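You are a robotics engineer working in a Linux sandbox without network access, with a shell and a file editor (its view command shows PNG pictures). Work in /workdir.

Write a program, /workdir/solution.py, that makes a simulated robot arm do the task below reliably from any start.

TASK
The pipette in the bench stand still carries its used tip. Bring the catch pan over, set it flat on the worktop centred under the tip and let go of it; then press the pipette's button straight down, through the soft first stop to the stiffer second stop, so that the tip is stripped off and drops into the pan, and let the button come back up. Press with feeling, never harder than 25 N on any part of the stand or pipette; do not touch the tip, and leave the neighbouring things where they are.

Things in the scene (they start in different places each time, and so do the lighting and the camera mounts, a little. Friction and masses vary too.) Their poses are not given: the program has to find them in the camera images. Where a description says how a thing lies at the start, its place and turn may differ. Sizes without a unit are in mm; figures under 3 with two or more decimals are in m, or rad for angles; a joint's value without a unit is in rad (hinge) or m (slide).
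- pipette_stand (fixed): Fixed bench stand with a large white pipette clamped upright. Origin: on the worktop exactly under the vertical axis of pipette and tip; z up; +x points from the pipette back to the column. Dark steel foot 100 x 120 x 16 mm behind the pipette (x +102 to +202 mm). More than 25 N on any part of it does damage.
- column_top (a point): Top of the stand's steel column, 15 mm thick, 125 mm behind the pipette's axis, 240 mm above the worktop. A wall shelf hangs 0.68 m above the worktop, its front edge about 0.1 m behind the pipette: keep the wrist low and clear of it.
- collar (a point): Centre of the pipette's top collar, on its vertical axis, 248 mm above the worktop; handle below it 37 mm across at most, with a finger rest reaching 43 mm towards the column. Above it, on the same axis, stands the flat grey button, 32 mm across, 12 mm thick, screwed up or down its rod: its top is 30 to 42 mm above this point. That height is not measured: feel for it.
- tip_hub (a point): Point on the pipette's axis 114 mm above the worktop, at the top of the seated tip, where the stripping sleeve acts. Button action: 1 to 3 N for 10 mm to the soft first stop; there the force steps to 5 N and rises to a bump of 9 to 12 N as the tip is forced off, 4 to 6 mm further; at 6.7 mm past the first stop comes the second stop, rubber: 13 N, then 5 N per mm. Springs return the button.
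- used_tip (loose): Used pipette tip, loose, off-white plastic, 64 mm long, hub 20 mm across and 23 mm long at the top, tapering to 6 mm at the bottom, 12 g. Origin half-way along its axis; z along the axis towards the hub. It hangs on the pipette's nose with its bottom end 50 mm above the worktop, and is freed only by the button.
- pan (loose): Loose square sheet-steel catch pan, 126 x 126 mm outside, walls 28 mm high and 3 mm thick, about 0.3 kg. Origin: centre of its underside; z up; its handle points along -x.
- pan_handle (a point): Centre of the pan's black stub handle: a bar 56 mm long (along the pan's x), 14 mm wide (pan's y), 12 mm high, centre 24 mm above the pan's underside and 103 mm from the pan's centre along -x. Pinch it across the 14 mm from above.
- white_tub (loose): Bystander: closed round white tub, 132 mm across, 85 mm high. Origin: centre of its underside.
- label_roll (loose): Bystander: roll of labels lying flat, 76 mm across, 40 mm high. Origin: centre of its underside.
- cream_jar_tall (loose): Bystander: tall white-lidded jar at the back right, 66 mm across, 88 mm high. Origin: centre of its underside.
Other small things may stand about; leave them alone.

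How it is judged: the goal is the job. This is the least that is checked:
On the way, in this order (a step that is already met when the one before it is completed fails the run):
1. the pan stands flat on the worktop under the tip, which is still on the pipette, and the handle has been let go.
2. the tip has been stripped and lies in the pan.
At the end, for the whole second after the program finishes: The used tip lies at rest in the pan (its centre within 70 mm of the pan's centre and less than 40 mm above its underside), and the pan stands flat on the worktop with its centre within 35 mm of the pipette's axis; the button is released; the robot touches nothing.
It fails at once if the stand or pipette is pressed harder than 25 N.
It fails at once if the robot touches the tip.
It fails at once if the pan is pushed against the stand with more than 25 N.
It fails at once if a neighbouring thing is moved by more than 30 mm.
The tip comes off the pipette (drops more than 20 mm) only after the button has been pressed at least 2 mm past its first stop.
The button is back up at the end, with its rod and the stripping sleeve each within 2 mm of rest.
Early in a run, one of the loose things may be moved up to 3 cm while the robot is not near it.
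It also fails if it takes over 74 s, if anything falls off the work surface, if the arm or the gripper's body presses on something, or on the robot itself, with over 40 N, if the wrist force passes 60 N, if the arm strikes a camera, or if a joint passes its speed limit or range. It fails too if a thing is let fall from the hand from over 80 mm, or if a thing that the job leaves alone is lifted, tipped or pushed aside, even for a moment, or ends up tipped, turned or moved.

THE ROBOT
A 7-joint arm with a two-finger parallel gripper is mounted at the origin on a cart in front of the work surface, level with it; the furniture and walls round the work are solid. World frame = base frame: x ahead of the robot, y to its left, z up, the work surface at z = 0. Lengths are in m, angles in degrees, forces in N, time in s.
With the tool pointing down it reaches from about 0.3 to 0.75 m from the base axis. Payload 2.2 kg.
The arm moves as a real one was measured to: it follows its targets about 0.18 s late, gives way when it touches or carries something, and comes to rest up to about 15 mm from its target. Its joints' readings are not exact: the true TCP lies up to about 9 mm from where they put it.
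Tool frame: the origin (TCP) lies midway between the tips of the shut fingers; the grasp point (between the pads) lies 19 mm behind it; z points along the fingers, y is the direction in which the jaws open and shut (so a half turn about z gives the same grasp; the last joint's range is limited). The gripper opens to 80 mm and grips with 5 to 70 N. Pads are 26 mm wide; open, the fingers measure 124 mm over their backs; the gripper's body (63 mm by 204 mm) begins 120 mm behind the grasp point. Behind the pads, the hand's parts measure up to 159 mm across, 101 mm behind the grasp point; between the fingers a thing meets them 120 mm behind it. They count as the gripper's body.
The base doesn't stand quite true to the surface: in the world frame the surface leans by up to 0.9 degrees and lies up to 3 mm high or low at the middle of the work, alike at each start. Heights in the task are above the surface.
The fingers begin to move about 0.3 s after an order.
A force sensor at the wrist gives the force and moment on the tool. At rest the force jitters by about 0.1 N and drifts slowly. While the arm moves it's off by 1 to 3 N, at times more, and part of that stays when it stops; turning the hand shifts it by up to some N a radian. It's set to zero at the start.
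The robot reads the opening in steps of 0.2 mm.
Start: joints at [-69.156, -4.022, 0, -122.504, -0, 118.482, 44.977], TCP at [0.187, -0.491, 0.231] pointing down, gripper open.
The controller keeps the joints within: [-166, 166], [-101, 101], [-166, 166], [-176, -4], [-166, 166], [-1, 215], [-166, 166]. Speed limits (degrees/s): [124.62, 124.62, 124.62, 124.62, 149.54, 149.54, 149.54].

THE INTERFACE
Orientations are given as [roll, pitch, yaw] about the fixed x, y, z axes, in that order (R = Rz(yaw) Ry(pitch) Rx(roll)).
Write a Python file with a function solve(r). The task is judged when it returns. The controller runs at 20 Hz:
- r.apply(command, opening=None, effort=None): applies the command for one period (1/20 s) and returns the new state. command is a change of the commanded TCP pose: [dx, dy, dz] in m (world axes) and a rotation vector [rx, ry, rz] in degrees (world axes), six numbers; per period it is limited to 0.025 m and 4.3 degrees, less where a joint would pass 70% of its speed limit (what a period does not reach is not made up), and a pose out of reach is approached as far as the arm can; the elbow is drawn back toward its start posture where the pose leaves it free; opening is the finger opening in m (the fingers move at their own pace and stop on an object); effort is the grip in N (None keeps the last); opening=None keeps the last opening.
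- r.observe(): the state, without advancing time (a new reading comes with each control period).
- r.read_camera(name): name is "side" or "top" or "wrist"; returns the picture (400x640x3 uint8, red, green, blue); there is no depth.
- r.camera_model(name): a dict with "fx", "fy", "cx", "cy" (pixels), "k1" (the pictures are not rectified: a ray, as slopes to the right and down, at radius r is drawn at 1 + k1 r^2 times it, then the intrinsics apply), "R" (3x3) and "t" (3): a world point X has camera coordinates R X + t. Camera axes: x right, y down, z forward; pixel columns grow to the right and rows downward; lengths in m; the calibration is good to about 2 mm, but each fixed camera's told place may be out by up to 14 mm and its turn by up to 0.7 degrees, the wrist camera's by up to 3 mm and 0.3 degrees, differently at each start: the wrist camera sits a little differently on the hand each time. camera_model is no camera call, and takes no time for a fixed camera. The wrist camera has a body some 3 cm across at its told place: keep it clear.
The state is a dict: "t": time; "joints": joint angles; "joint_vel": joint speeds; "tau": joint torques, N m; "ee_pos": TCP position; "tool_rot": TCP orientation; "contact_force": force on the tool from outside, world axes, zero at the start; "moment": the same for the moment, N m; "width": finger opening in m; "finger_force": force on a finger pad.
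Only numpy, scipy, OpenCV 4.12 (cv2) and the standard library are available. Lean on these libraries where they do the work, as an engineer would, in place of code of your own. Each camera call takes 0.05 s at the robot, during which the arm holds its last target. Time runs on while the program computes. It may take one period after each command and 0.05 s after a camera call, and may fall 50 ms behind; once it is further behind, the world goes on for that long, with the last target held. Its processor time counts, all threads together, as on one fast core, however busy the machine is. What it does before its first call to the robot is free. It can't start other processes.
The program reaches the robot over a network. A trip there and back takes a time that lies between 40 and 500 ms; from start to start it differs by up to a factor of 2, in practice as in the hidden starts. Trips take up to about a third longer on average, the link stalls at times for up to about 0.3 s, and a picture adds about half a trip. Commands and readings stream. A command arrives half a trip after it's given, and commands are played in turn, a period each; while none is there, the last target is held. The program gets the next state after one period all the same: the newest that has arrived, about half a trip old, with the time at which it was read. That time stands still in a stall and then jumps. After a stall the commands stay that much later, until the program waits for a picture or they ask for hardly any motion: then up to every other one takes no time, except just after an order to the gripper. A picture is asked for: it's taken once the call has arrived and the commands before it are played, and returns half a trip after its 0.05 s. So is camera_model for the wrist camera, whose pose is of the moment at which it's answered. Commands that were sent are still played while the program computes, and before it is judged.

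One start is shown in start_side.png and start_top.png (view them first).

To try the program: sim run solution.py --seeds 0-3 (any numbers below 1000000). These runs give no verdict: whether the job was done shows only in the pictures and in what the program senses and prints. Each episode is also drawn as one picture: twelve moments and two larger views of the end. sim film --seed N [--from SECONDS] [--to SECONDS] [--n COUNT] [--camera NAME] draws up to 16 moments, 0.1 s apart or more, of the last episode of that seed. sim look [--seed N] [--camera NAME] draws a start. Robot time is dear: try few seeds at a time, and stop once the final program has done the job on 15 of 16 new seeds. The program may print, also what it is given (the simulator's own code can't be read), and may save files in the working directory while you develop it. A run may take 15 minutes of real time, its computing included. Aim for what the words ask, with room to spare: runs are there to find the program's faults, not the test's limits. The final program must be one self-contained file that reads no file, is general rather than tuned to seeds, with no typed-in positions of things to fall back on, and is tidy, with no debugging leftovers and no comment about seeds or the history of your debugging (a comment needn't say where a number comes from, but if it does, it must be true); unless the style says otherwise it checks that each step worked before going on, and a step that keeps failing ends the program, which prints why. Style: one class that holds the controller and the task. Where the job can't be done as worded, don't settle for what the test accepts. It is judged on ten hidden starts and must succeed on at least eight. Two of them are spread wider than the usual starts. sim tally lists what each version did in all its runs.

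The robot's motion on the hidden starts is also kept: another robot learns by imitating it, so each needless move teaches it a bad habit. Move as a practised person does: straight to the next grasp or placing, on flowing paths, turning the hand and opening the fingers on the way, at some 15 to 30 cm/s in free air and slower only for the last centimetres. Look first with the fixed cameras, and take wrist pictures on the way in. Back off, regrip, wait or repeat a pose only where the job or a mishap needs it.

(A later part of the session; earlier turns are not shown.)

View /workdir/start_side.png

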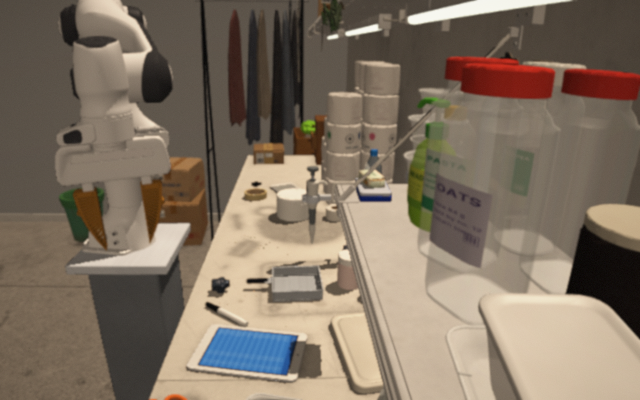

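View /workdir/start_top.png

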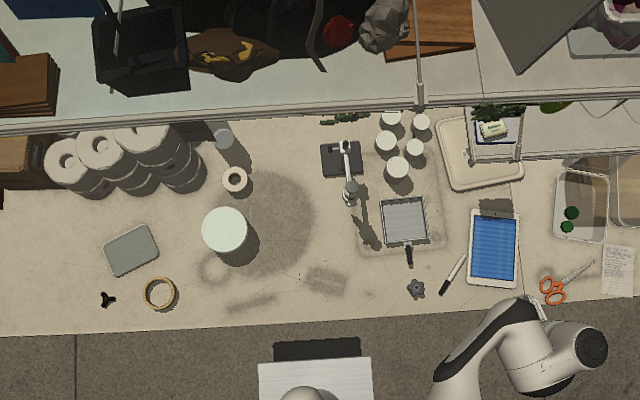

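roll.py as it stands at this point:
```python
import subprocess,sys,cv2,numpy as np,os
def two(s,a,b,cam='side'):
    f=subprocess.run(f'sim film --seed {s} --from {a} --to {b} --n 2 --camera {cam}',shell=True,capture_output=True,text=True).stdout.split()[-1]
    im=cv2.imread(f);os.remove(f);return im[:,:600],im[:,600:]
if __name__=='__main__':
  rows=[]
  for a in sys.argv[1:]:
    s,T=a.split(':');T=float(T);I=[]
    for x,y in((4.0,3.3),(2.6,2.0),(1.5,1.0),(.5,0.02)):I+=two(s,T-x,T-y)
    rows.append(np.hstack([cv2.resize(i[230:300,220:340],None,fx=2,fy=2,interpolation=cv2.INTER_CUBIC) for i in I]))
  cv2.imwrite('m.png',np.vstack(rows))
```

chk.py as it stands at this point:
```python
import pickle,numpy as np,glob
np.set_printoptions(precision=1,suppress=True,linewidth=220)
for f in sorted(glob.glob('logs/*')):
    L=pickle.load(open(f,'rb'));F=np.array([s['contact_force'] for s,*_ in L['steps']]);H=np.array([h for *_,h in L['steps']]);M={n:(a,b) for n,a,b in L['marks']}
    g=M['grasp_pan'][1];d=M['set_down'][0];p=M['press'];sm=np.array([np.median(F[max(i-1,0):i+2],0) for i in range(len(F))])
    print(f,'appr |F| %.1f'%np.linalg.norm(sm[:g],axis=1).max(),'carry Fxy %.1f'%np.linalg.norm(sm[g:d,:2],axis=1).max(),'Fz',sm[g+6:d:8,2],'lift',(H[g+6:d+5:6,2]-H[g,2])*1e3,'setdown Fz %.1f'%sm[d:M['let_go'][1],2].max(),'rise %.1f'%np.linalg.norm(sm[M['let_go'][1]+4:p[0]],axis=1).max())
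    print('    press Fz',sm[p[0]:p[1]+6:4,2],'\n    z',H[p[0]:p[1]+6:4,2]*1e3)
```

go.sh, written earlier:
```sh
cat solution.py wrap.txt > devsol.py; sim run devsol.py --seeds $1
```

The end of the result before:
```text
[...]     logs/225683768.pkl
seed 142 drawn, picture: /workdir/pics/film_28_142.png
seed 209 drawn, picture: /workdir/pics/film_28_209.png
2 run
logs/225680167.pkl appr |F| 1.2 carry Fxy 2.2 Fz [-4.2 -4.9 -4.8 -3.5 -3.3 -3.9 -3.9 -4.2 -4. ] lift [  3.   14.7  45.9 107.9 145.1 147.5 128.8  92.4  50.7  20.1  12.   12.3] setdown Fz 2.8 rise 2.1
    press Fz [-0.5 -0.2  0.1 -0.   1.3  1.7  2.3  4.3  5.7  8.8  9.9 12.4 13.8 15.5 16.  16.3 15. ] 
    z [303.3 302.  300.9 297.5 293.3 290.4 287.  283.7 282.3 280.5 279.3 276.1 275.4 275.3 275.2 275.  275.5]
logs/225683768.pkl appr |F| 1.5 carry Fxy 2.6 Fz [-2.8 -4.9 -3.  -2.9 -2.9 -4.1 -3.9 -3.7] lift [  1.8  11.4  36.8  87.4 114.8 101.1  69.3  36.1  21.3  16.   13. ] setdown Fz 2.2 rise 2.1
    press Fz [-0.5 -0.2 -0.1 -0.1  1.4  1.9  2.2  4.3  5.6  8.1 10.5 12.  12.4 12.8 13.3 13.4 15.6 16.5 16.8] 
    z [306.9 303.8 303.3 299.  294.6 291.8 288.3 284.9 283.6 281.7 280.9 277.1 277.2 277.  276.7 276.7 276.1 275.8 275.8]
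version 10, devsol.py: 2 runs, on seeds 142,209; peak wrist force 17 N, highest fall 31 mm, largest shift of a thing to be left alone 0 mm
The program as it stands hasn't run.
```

```bash
cd /workdir && awk 'length>120' solution.py; for c in $(grep -oE '\b[A-Z][A-Z_]{2,}\b' solution.py | sort -u); do [ $(grep -ow $c solution.py | wc -l) -lt 2 ] && echo unused $c; done; sim run solution.py --seeds 1000-1007 | tee f1.txt; sim tally | tail -2
```

```text
unused BORDER_REPLICATE
unused ZYX
seed 1000: ran (22.07 s, 0.77 s of it while the program computed)
  peaks (forces smoothed over 0.04 s; joint_speed as a share of its limit): {'wrist_N': 17.62, 'joint_speed': 0.46}
seed 1001: ran (21.0 s, 2.08 s of it while the program computed)
  peaks (forces smoothed over 0.04 s; joint_speed as a share of its limit): {'wrist_N': 18.05, 'joint_speed': 0.45}
seed 1002: ran (19.07 s, 0.69 s of it while the program computed)
  peaks (forces smoothed over 0.04 s; joint_speed as a share of its limit): {'wrist_N': 16.96, 'joint_speed': 0.41}
seed 1003: ran (19.3 s, 0.74 s of it while the program computed)
  peaks (forces smoothed over 0.04 s; joint_speed as a share of its limit): {'wrist_N': 17.05, 'joint_speed': 0.48}
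seed 1004: ran (20.58 s, 0.6 s of it while the program computed)
  peaks (forces smoothed over 0.04 s; joint_speed as a share of its limit): {'wrist_N': 17.24, 'joint_speed': 0.55}
seed 1005: ran (24.11 s, 1.02 s of it while the program computed)
  peaks (forces smoothed over 0.04 s; joint_speed as a share of its limit): {'wrist_N': 16.81, 'joint_speed': 0.46}
seed 1006: ran (21.92 s, 0.72 s of it while the program computed)
  peaks (forces smoothed over 0.04 s; joint_speed as a share of its limit): {'wrist_N': 17.12, 'joint_speed': 0.48}
seed 1007: ran (21.91 s, 0.72 s of it while the program computed)
  peaks (forces smoothed over 0.04 s; joint_speed as a share of its limit): {'wrist_N': 16.98, 'joint_speed': 0.45}
seed 1000 drawn, picture: /workdir/pics/film_36_1000.png
seed 1001 drawn, picture: /workdir/pics/film_36_1001.png
seed 1002 drawn, picture: /workdir/pics/film_36_1002.png
seed 1003 drawn, picture: /workdir/pics/film_36_1003.png
seed 1004 drawn, picture: /workdir/pics/film_36_1004.png
seed 1005 drawn, picture: /workdir/pics/film_36_1005.png
seed 1006 drawn, picture: /workdir/pics/film_36_1006.png
seed 1007 drawn, picture: /workdir/pics/film_36_1007.png
8 run
version 10, devsol.py: 2 runs, on seeds 142,209; peak wrist force 17 N, highest fall 31 mm, largest shift of a thing to be left alone 0 mm
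version 11, solution.py as it stands: 8 runs, on seeds 1000-1007; peak wrist force 18 N, highest fall 33 mm, largest shift of a thing to be left alone 0 mm
```

```bash
cd /workdir && cat > fin.py <<'E'
import re,sys,cv2,numpy as np
from roll import two
rows=[]
for s,T in re.findall(r'seed (\d+): ran \(([\d.]+) s',open(sys.argv[1]).read()):
    T=float(T);a,b=two(s,T-6.2,T-1.0);c,d=two(s,T-.5,T-.02);w,x=two(s,T-7.6,T-.02,'wrist')
    z=lambda i:cv2.resize(i[175:305,215:345],(300,300),interpolation=cv2.INTER_CUBIC)
    r=np.hstack([z(a),z(b),z(d),cv2.resize(w[:400,100:500],(300,300)),cv2.resize(x[100:400,150:450],(300,300))]);rows.append(cv2.putText(r,s,(4,20),0,.7,(0,0,255),2))
cv2.imwrite('m.png',np.vstack(rows[:4]));cv2.imwrite('m2.png',np.vstack(rows[4:]))
E
python3 fin.py f1.txt
```

View /workdir/m.png

View /workdir/m2.png

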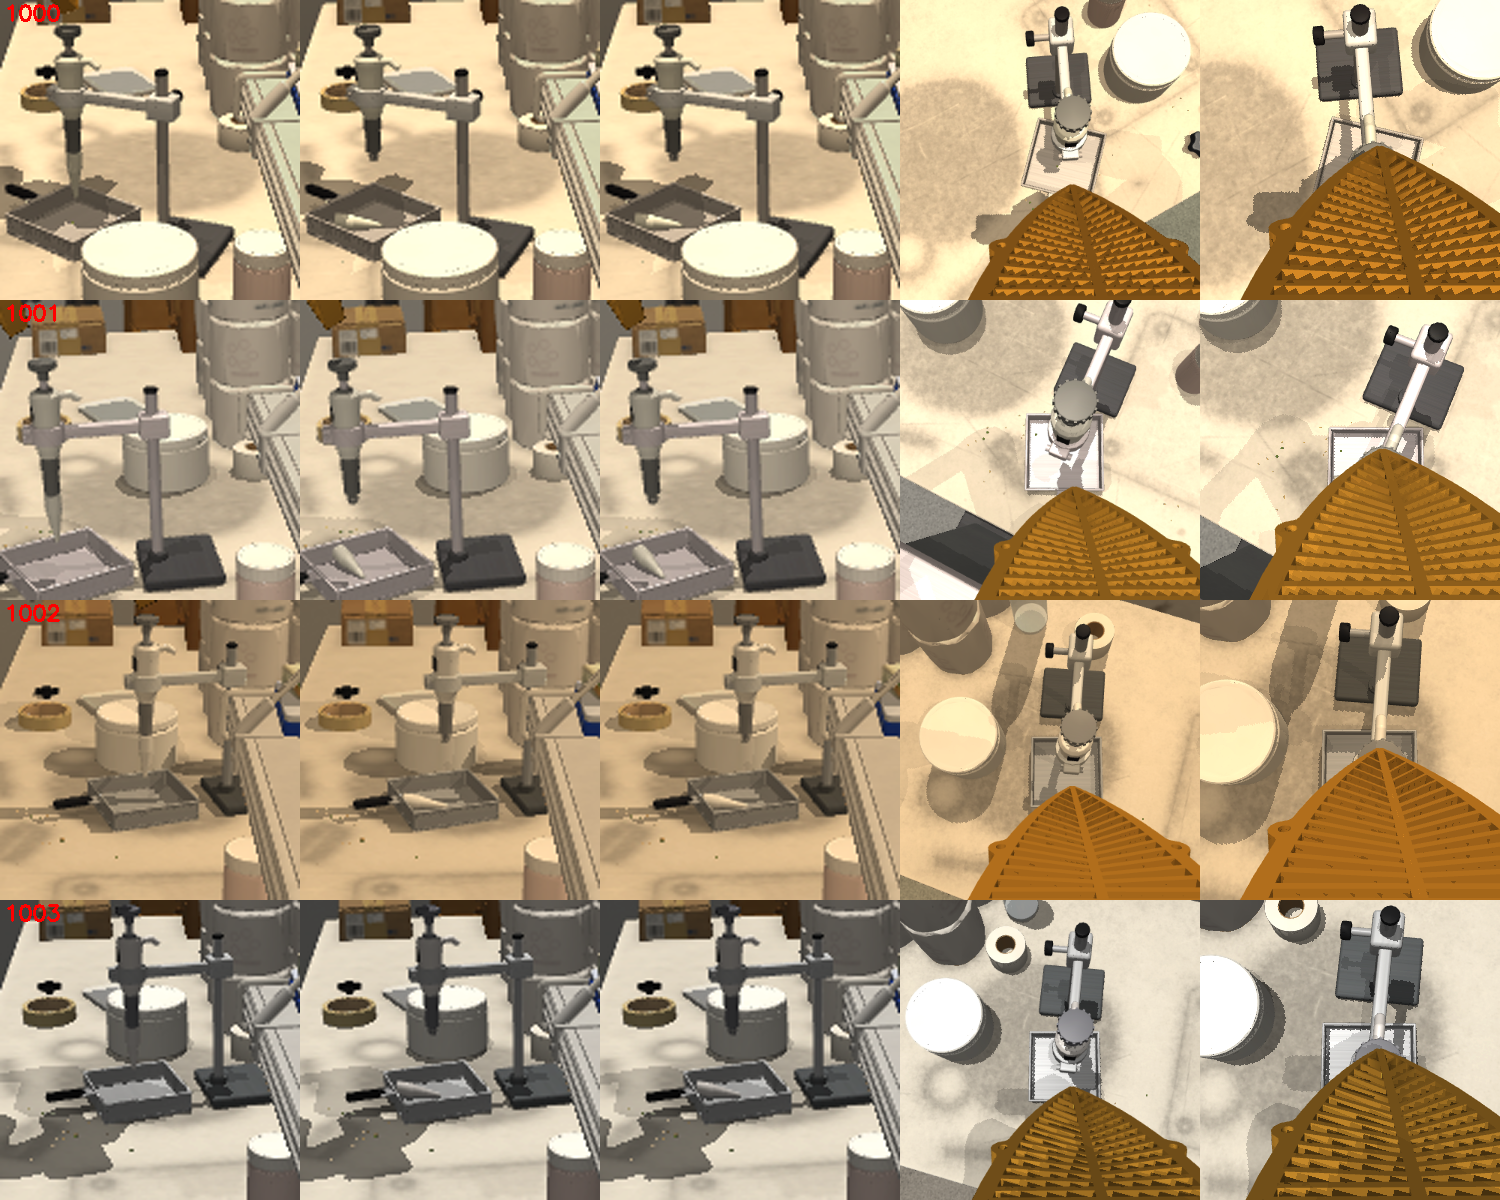

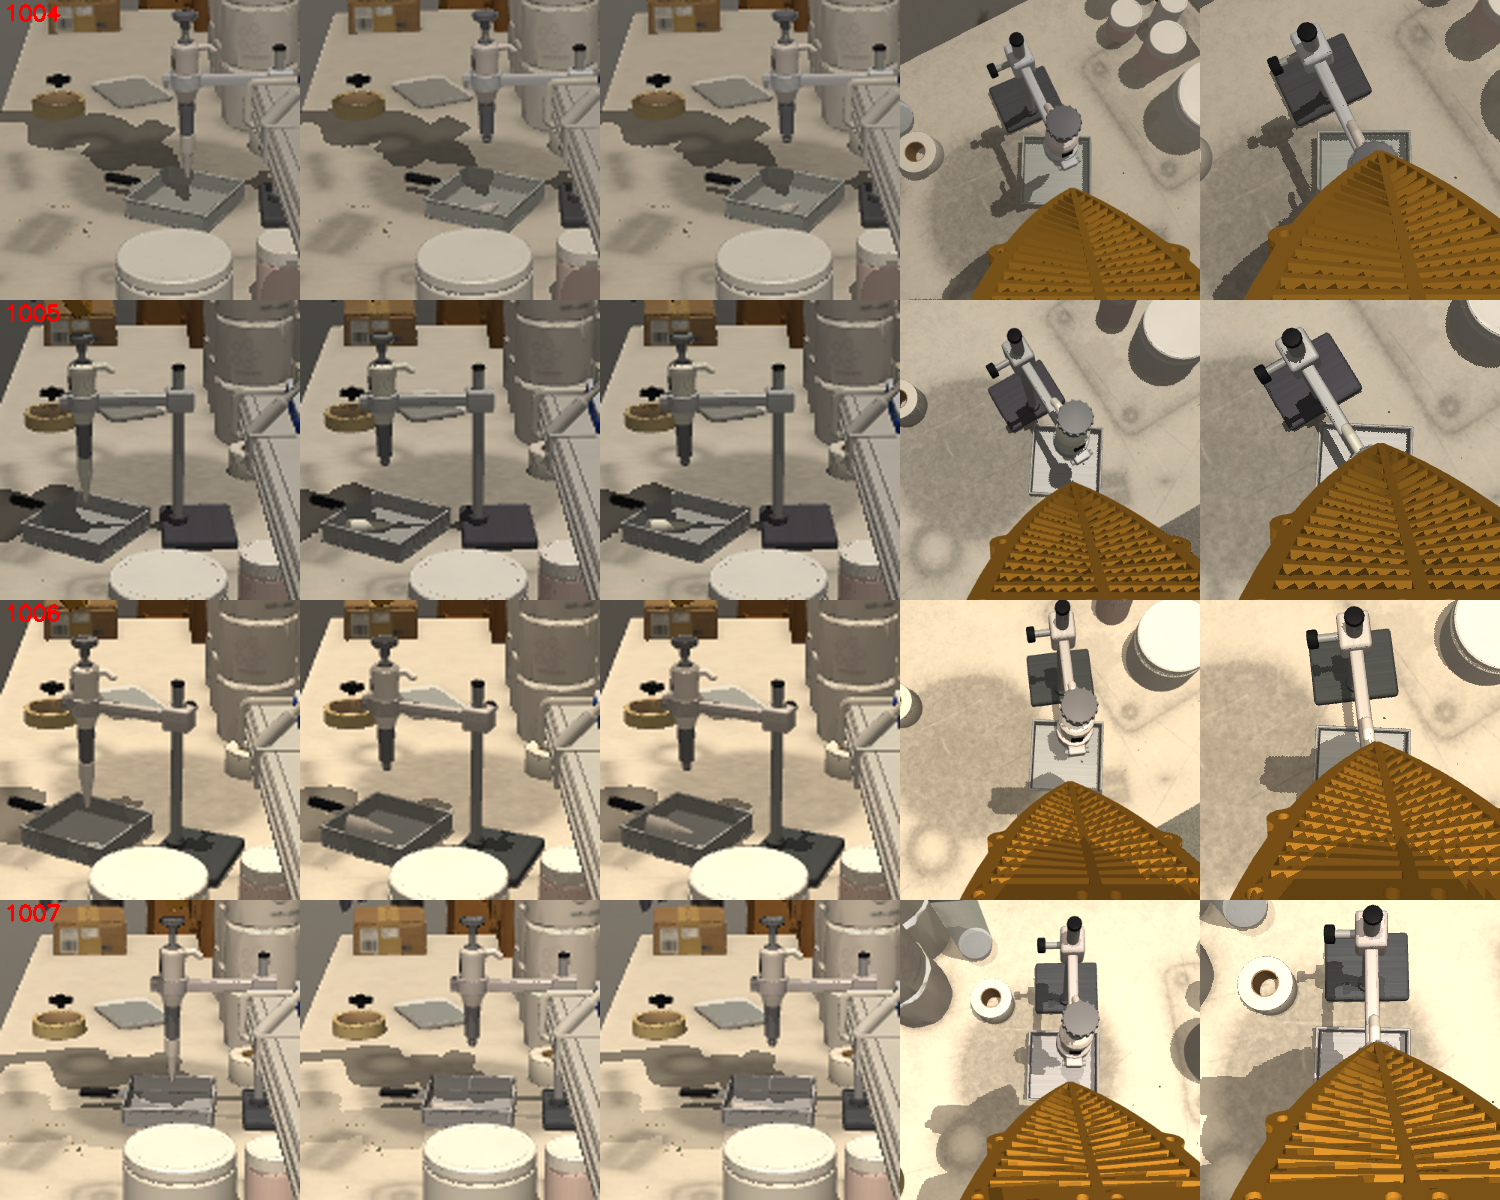

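```bash
cd /workdir && cat > mv.py <<'E'
import re,sys,cv2,numpy as np
from roll import two
for s,T in re.findall(r'seed (\d+): ran \(([\d.]+) s',open(sys.argv[1]).read()):
    if len(sys.argv)>2 and s not in sys.argv[2:]:continue
    T=float(T);ts=[3.6,3.2,2.8,2.4,2.0,1.6,1.3,1.0,.75,.5,.25,.02];I=[]
    for a,b in zip(ts[::2],ts[1::2]):I+=two(s,T-a,T-b)
    I=[i[240:305,215:345] for i in I]
    print(s,[int((np.abs(i.astype(int)-I[-1]).max(2)>25).sum()) for i in I])
    cv2.imwrite(f'r{s}.png',np.vstack([np.hstack([cv2.putText(cv2.resize(i[:,:80],None,fx=5,fy=5,interpolation=cv2.INTER_CUBIC),str(t),(4,20),0,.7,(0,0,255),2) for i,t in zip(I[a:a+4],ts[a:a+4])]) for a in (0,4,8)]))
E
python3 mv.py f1.txt
```

View /workdir/r1001.png

```text
1000 [130, 127, 126, 117, 57, 17, 1, 0, 0, 0, 0, 0]
1001 [255, 75, 93, 82, 38, 14, 3, 0, 0, 0, 0, 0]
1002 [4, 4, 4, 3, 0, 0, 0, 0, 0, 0, 0, 0]
1003 [494, 362, 349, 332, 228, 79, 7, 0, 0, 0, 0, 0]
1004 [209, 167, 164, 158, 96, 27, 1, 0, 0, 0, 0, 0]
1005 [231, 143, 93, 85, 46, 10, 3, 0, 0, 0, 0, 0]
1006 [215, 86, 79, 78, 57, 30, 7, 0, 0, 0, 0, 0]
1007 [345, 343, 346, 325, 212, 75, 6, 1, 0, 0, 0, 0]
```

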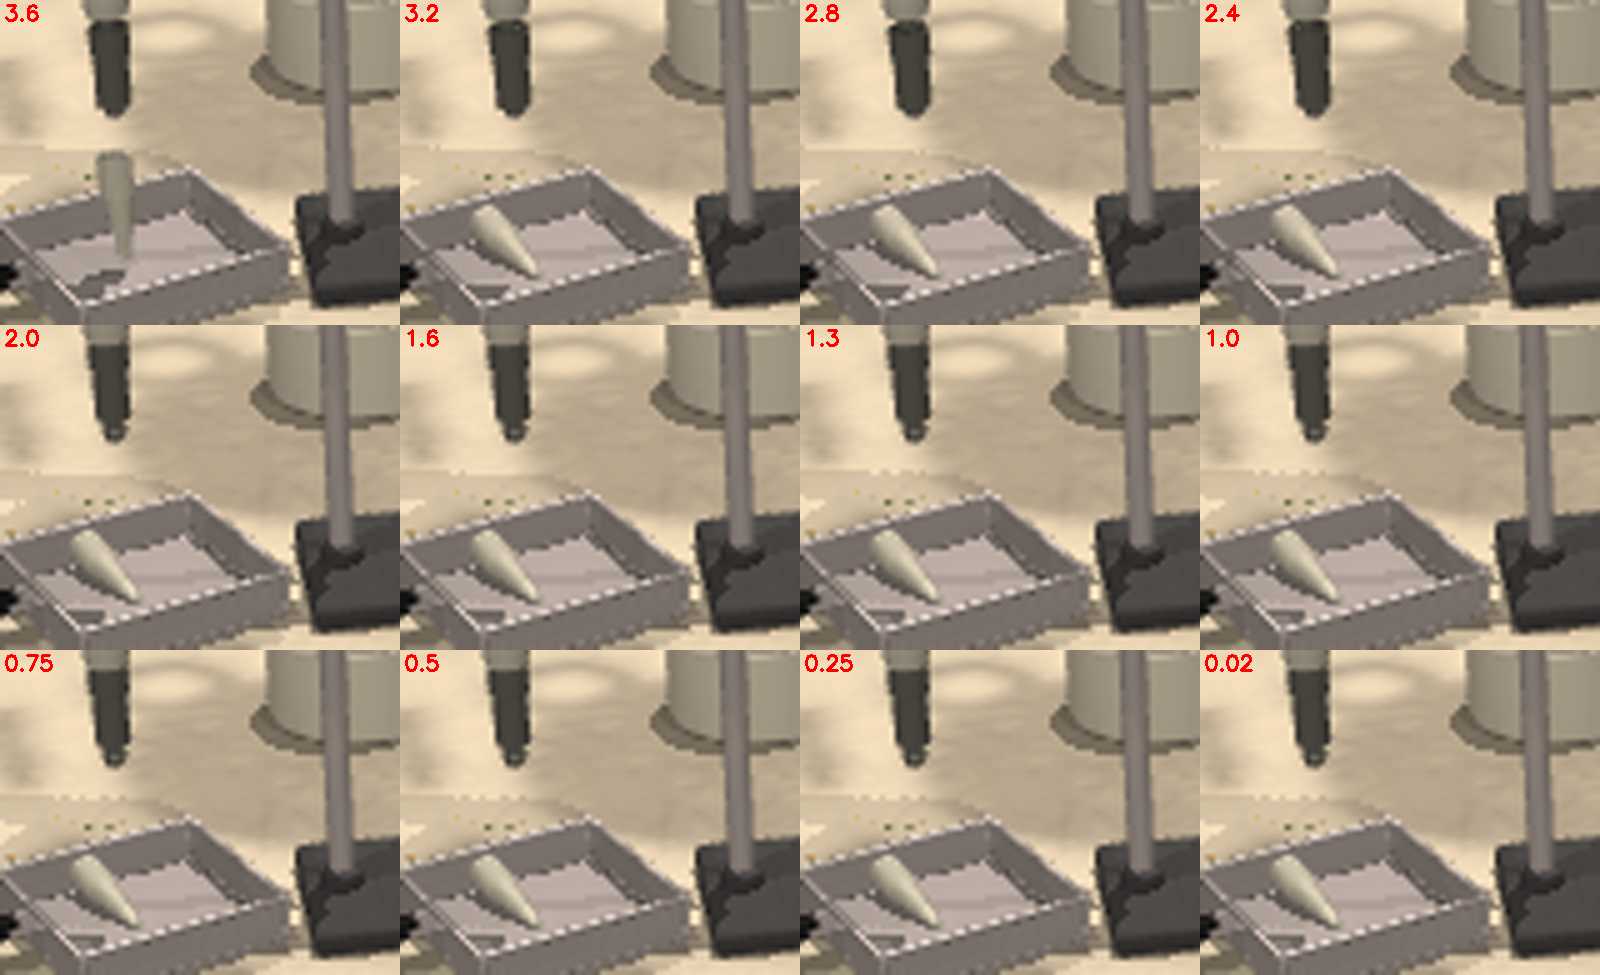

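```bash
cd /workdir && sim run solution.py --seeds 1008-1015 | tee f2.txt | grep -v drawn; sim tally | tail -1; python3 fin.py f2.txt; python3 mv.py f2.txt
```

View /workdir/m.png

View /workdir/m2.png

```text
seed 1008: ran (19.99 s, 0.86 s of it while the program computed)
  peaks (forces smoothed over 0.04 s; joint_speed as a share of its limit): {'wrist_N': 17.07, 'joint_speed': 0.46}
seed 1009: ran (18.47 s, 0.62 s of it while the program computed)
  peaks (forces smoothed over 0.04 s; joint_speed as a share of its limit): {'wrist_N': 17.56, 'joint_speed': 0.4}
seed 1010: ran (22.21 s, 0.78 s of it while the program computed)
  peaks (forces smoothed over 0.04 s; joint_speed as a share of its limit): {'wrist_N': 17.25, 'joint_speed': 0.66}
seed 1011: ran (20.99 s, 0.69 s of it while the program computed)
  peaks (forces smoothed over 0.04 s; joint_speed as a share of its limit): {'wrist_N': 16.17, 'joint_speed': 0.42}
seed 1012: ran (29.04 s, 0.72 s of it while the program computed)
  peaks (forces smoothed over 0.04 s; joint_speed as a share of its limit): {'wrist_N': 16.96, 'joint_speed': 0.61}
  printed:
    stripping the tip: the fingers missed the button
seed 1013: ran (22.12 s, 0.85 s of it while the program computed)
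  peaks (forces smoothed over 0.04 s; joint_speed as a share of its limit): {'wrist_N': 17.07, 'joint_speed': 0.61}
seed 1014: ran (20.04 s, 0.68 s of it while the program computed)
  peaks (forces smoothed over 0.04 s; joint_speed as a share of its limit): {'wrist_N': 17.99, 'joint_speed': 0.44}
seed 1015: ran (21.09 s, 0.78 s of it while the program computed)
  peaks (forces smoothed over 0.04 s; joint_speed as a share of its limit): {'wrist_N': 17.52, 'joint_speed': 0.62}
8 run
version 11, solution.py as it stands: 16 runs, on seeds 1000-1015; peak wrist force 18 N, highest fall 34 mm, largest shift of a thing to be left alone 3 mm
1008 [67, 75, 70, 63, 56, 20, 3, 0, 0, 0, 0, 0]
1009 [240, 193, 187, 171, 115, 34, 3, 0, 0, 0, 0, 0]
1010 [355, 350, 320, 275, 182, 51, 5, 0, 0, 0, 0, 0]
1011 [215, 187, 180, 162, 89, 21, 3, 1, 0, 0, 0, 0]
1012 [248, 270, 290, 288, 228, 93, 10, 0, 0, 0, 0, 0]
1013 [128, 141, 154, 155, 116, 49, 4, 1, 0, 0, 0, 0]
1014 [391, 347, 337, 321, 219, 99, 21, 1, 0, 0, 0, 0]
1015 [182, 162, 153, 142, 87, 19, 7, 0, 0, 0, 0, 0]
```

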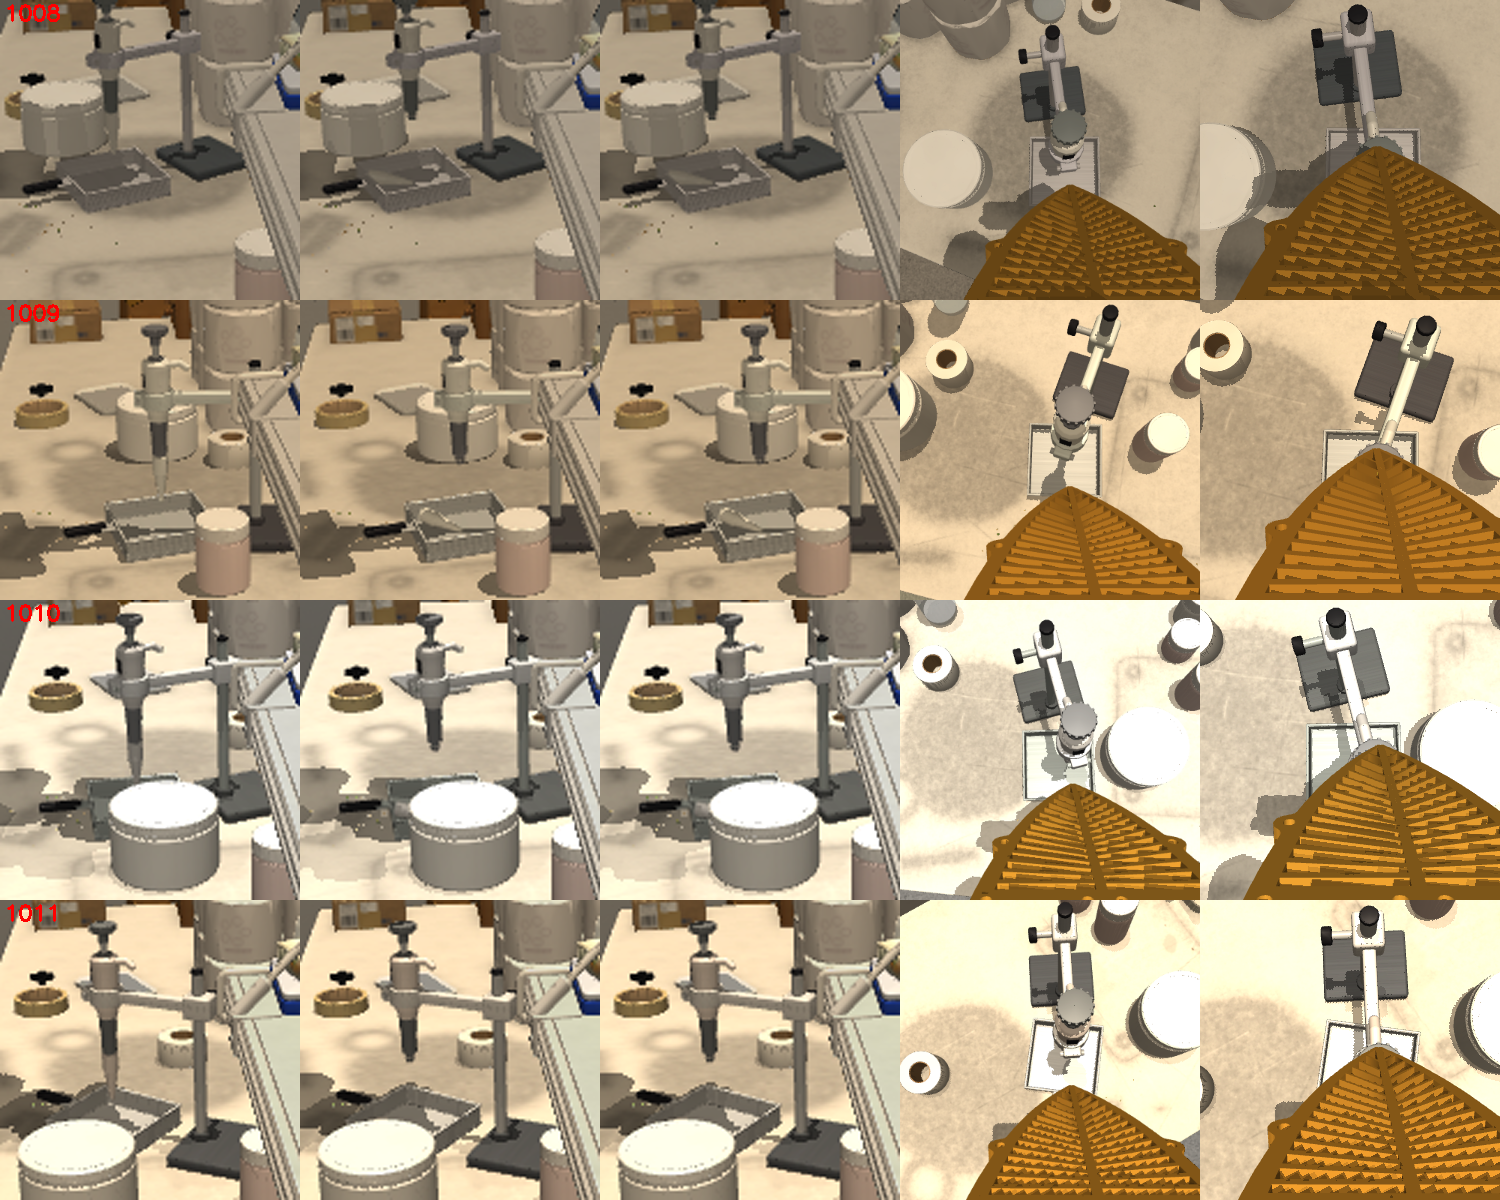

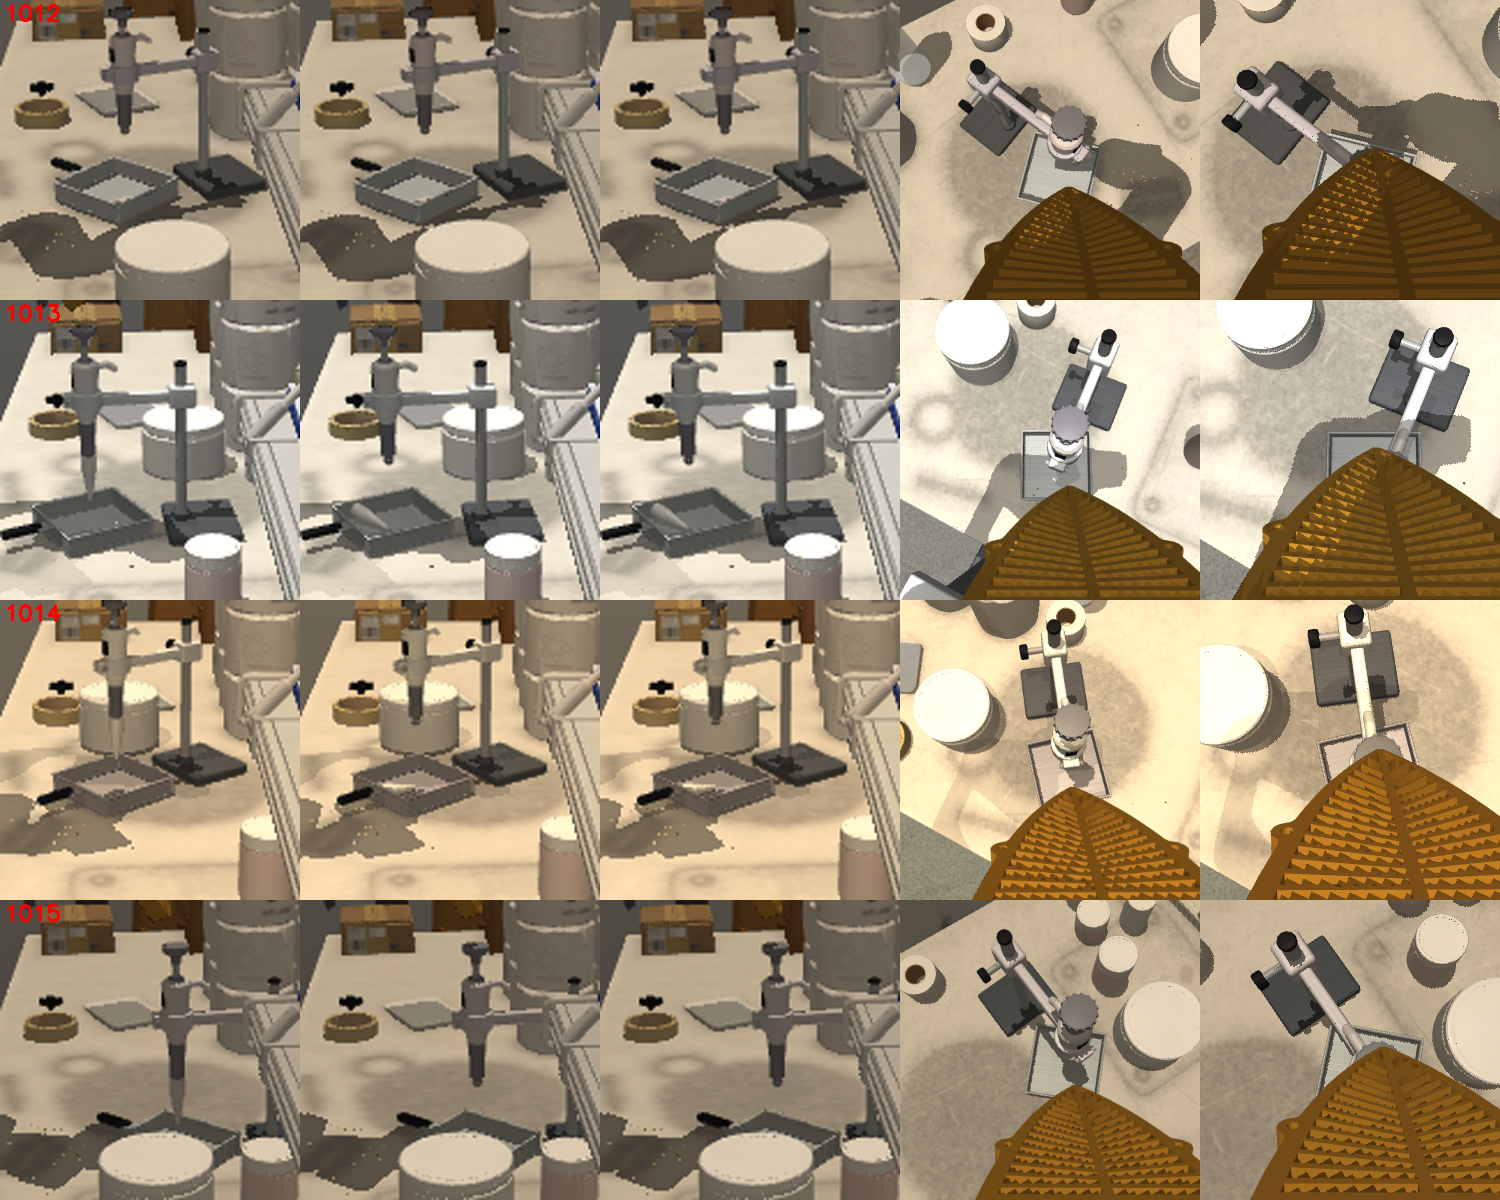

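```bash
cd /workdir && cat > sh.py <<'E'
import re,sys,cv2,numpy as np
from roll import two
I=[]
for s,T in re.findall(r'seed (\d+): ran \(([\d.]+) s',open(sys.argv[1]).read()):
    a,b=two(s,0,float(T)-.02,'top');d=np.clip(128+2*(b.astype(int)-a),0,255).astype(np.uint8)
    I.append(cv2.putText(cv2.resize(d[140:370,90:490],None,fx=1.5,fy=1.5,interpolation=cv2.INTER_CUBIC),s,(4,20),0,.7,(0,0,255),2))
I.append(0*I[0]);cv2.imwrite('m.png',np.vstack([np.hstack(I[a:a+3]) for a in (0,3,6)]))
E
python3 sh.py f2.txt; sim film --seed 1012 --from 16 --to 24 --n 16 --camera wrist
```

View /workdir/m.png

```text
picture: /workdir/pics/part_4_1012.png
```

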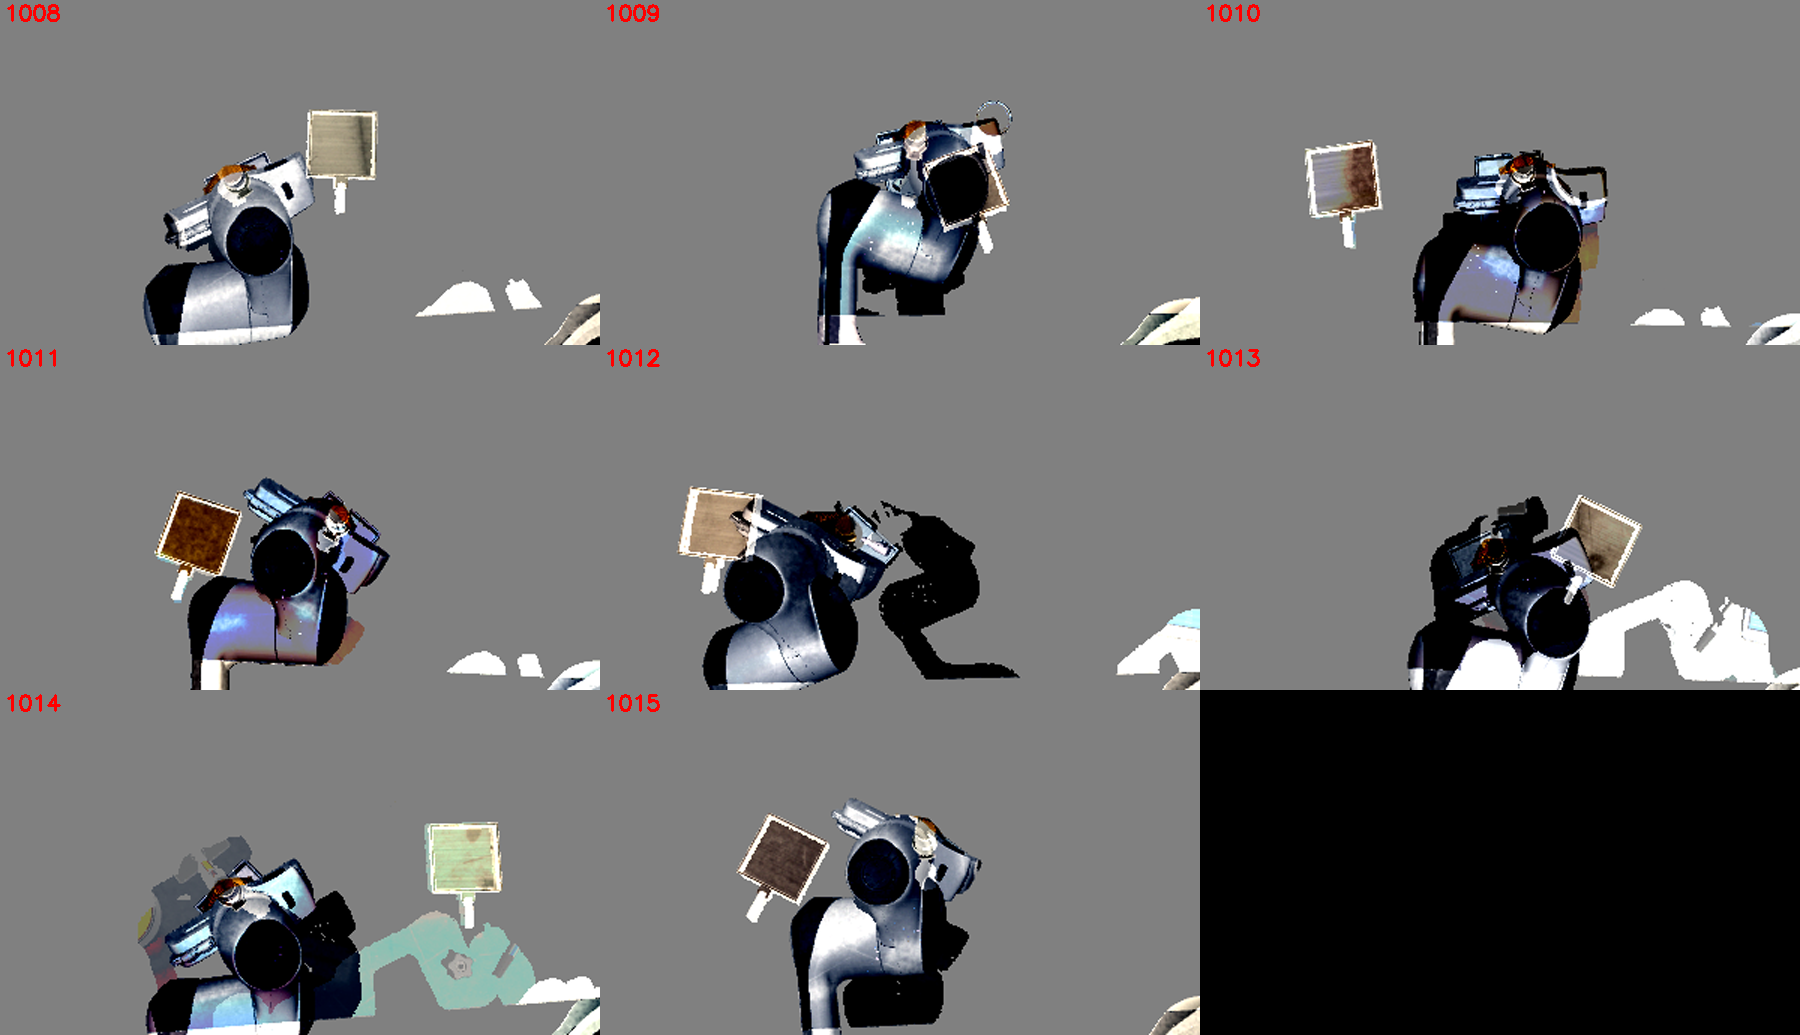

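```bash
cd /workdir && python3 - <<'E'
from roll import *
ts=[0,2,3,3.6,4.2,4.8,5.2,5.6,6,6.4,6.8,7.4];I=[]
for a,b in zip(ts[::2],ts[1::2]):I+=two(1009,a,b,'wrist')
cv2.imwrite('m.png',np.vstack([np.hstack([cv2.resize(i,None,fx=.75,fy=.75) for i in I[a:a+4]]) for a in (0,4,8)]))
E
mv logs/* old/; bash go.sh 1009,1012; python3 chk.py
```

View /workdir/m.png

View /workdir/pics/part_4_1012.png

```text
seed 1009: ran (18.91 s, 0.69 s of it while the program computed)
  peaks (forces smoothed over 0.04 s; joint_speed as a share of its limit): {'wrist_N': 17.44, 'joint_speed': 0.39}
  printed:
    lag 5
      fit 1 pan_edges [ 498.5 -151.7   -0.    21. ] d [-1.  12.5 -0.   1.6] 0.58
      fit 2 wall_edges [ 499.6 -164.3    0.    19.6] d [ 0.1 -0.1  0.  -1.5] 0.59
      grasp_pan t 5.9 None [ 401.7 -190.2   10.9   21.3   14.     0. ] w 11.0 [ 0.2  0.7 -0.1]
      set_down t 8.8 True [445.3 -84.   10.5  15.4  14.2  -0.3] w 11.0 [-0.6  0.6  1.6]
      let_go t 9.4 None [446.8 -81.8   8.8  15.7  14.4  -0.5] w 24.3 [0.1 0.6 0. ]
      fit 3 head_edges [548.2 -56.2  -0.   -5.6] d [ 0.5 -5.   0.   1. ] 0.57
      fit 3 foot_edges [547.6 -64.9  -0.   -4.3] d [-0.6 -8.7  0.   1.3] 0.68
      fit 3 wall_edges [547.2 -65.   -7.   14.7] d [-0.1 -3.1 -7.  -1. ] 0.56
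      press t 15.7 None [559.2 -57.1 276.7  15.8  23.8  -0.7] w 0.4 [-3.   3.8 17. ]
    logs/226282717.pkl
seed 1012: ran (21.72 s, 0.68 s of it while the program computed)
  peaks (forces smoothed over 0.04 s; joint_speed as a share of its limit): {'wrist_N': 16.84, 'joint_speed': 0.52}
  printed:
    lag 5
      fit 1 pan_edges [560.8 316.5   7.8  -6.3] d [-13.8 -22.2   7.8   2.7] 0.49
      fit 2 wall_edges [578.7 310.    0.   -7.9] d [  4.1 -28.7   0.   -1.6] 0.61
      grasp_pan t 7.7 None [459.5 327.6  22.6  -6.4  14.7  -0.4] w 11.0 [-0.3 -0.1  0.4]
      set_down t 11.1 True [417.  155.8  22.8 -41.2  15.1  -0.5] w 11.0 [-1.  -0.1  1.7]
      let_go t 11.6 None [421.5 155.8  22.7 -41.3  15.4  -0.3] w 21.9 [-0.   0.1  0.1]
      fit 3 head_edges [512.1  75.8   7.8  22.7] d [ 8.2 -9.4  0.   1.5] 0.56
      fit 3 foot_edges [513.   71.5   7.8  23.5] d [ 0.9 -4.3  0.   0.8] 0.68
      fit 3 wall_edges [504.8  74.7   7.5 -42.6] d [ 3.6 -7.4 -0.3 -1.2] 0.47
      press t 18.5 None [520.1  79.8 270.3 -27.4  23.4   0.8] w 0.4 [-2.5 -2.1 16.5]
    logs/226282751.pkl
seed 1009 drawn, picture: /workdir/pics/film_46_1009.png
seed 1012 drawn, picture: /workdir/pics/film_46_1012.png
2 run
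logs/226282717.pkl appr |F| 1.7 carry Fxy 2.1 Fz [-2.2 -2.5 -3.  -2.8] lift [ 1.3 11.   7.1  9.6 16.4 17.6] setdown Fz 3.2 rise 5.7
    press Fz [-0.4  0.   0.3  1.5  2.1  2.5  4.9  5.7  9.2  9.9 12.2 12.6 15.5 16.2 16.7 17.1 16.5] 
    z [302.5 299.  298.5 295.6 292.8 289.  285.8 284.4 282.6 281.4 278.2 278.1 277.2 276.9 276.8 276.7 276.9]
logs/226282751.pkl appr |F| 2.9 carry Fxy 1.2 Fz [-2.8 -2.8 -2.2 -2.6 -2.6 -2.6] lift [ 3.4 13.   6.3  7.9 10.2 12.6 13.6 17.9] setdown Fz 1.7 rise 1.6
    press Fz [-0.4  0.1  0.2  0.3  0.   0.   1.5  1.8  2.7  4.9  5.7  9.  11.5 11.9 12.9 14.4 16.1 16.5 16. ] 
    z [309.5 308.5 307.5 303.4 298.  293.  289.6 286.5 282.8 279.7 278.1 276.5 275.6 271.9 271.6 271.  270.4 270.3 270.4]
```

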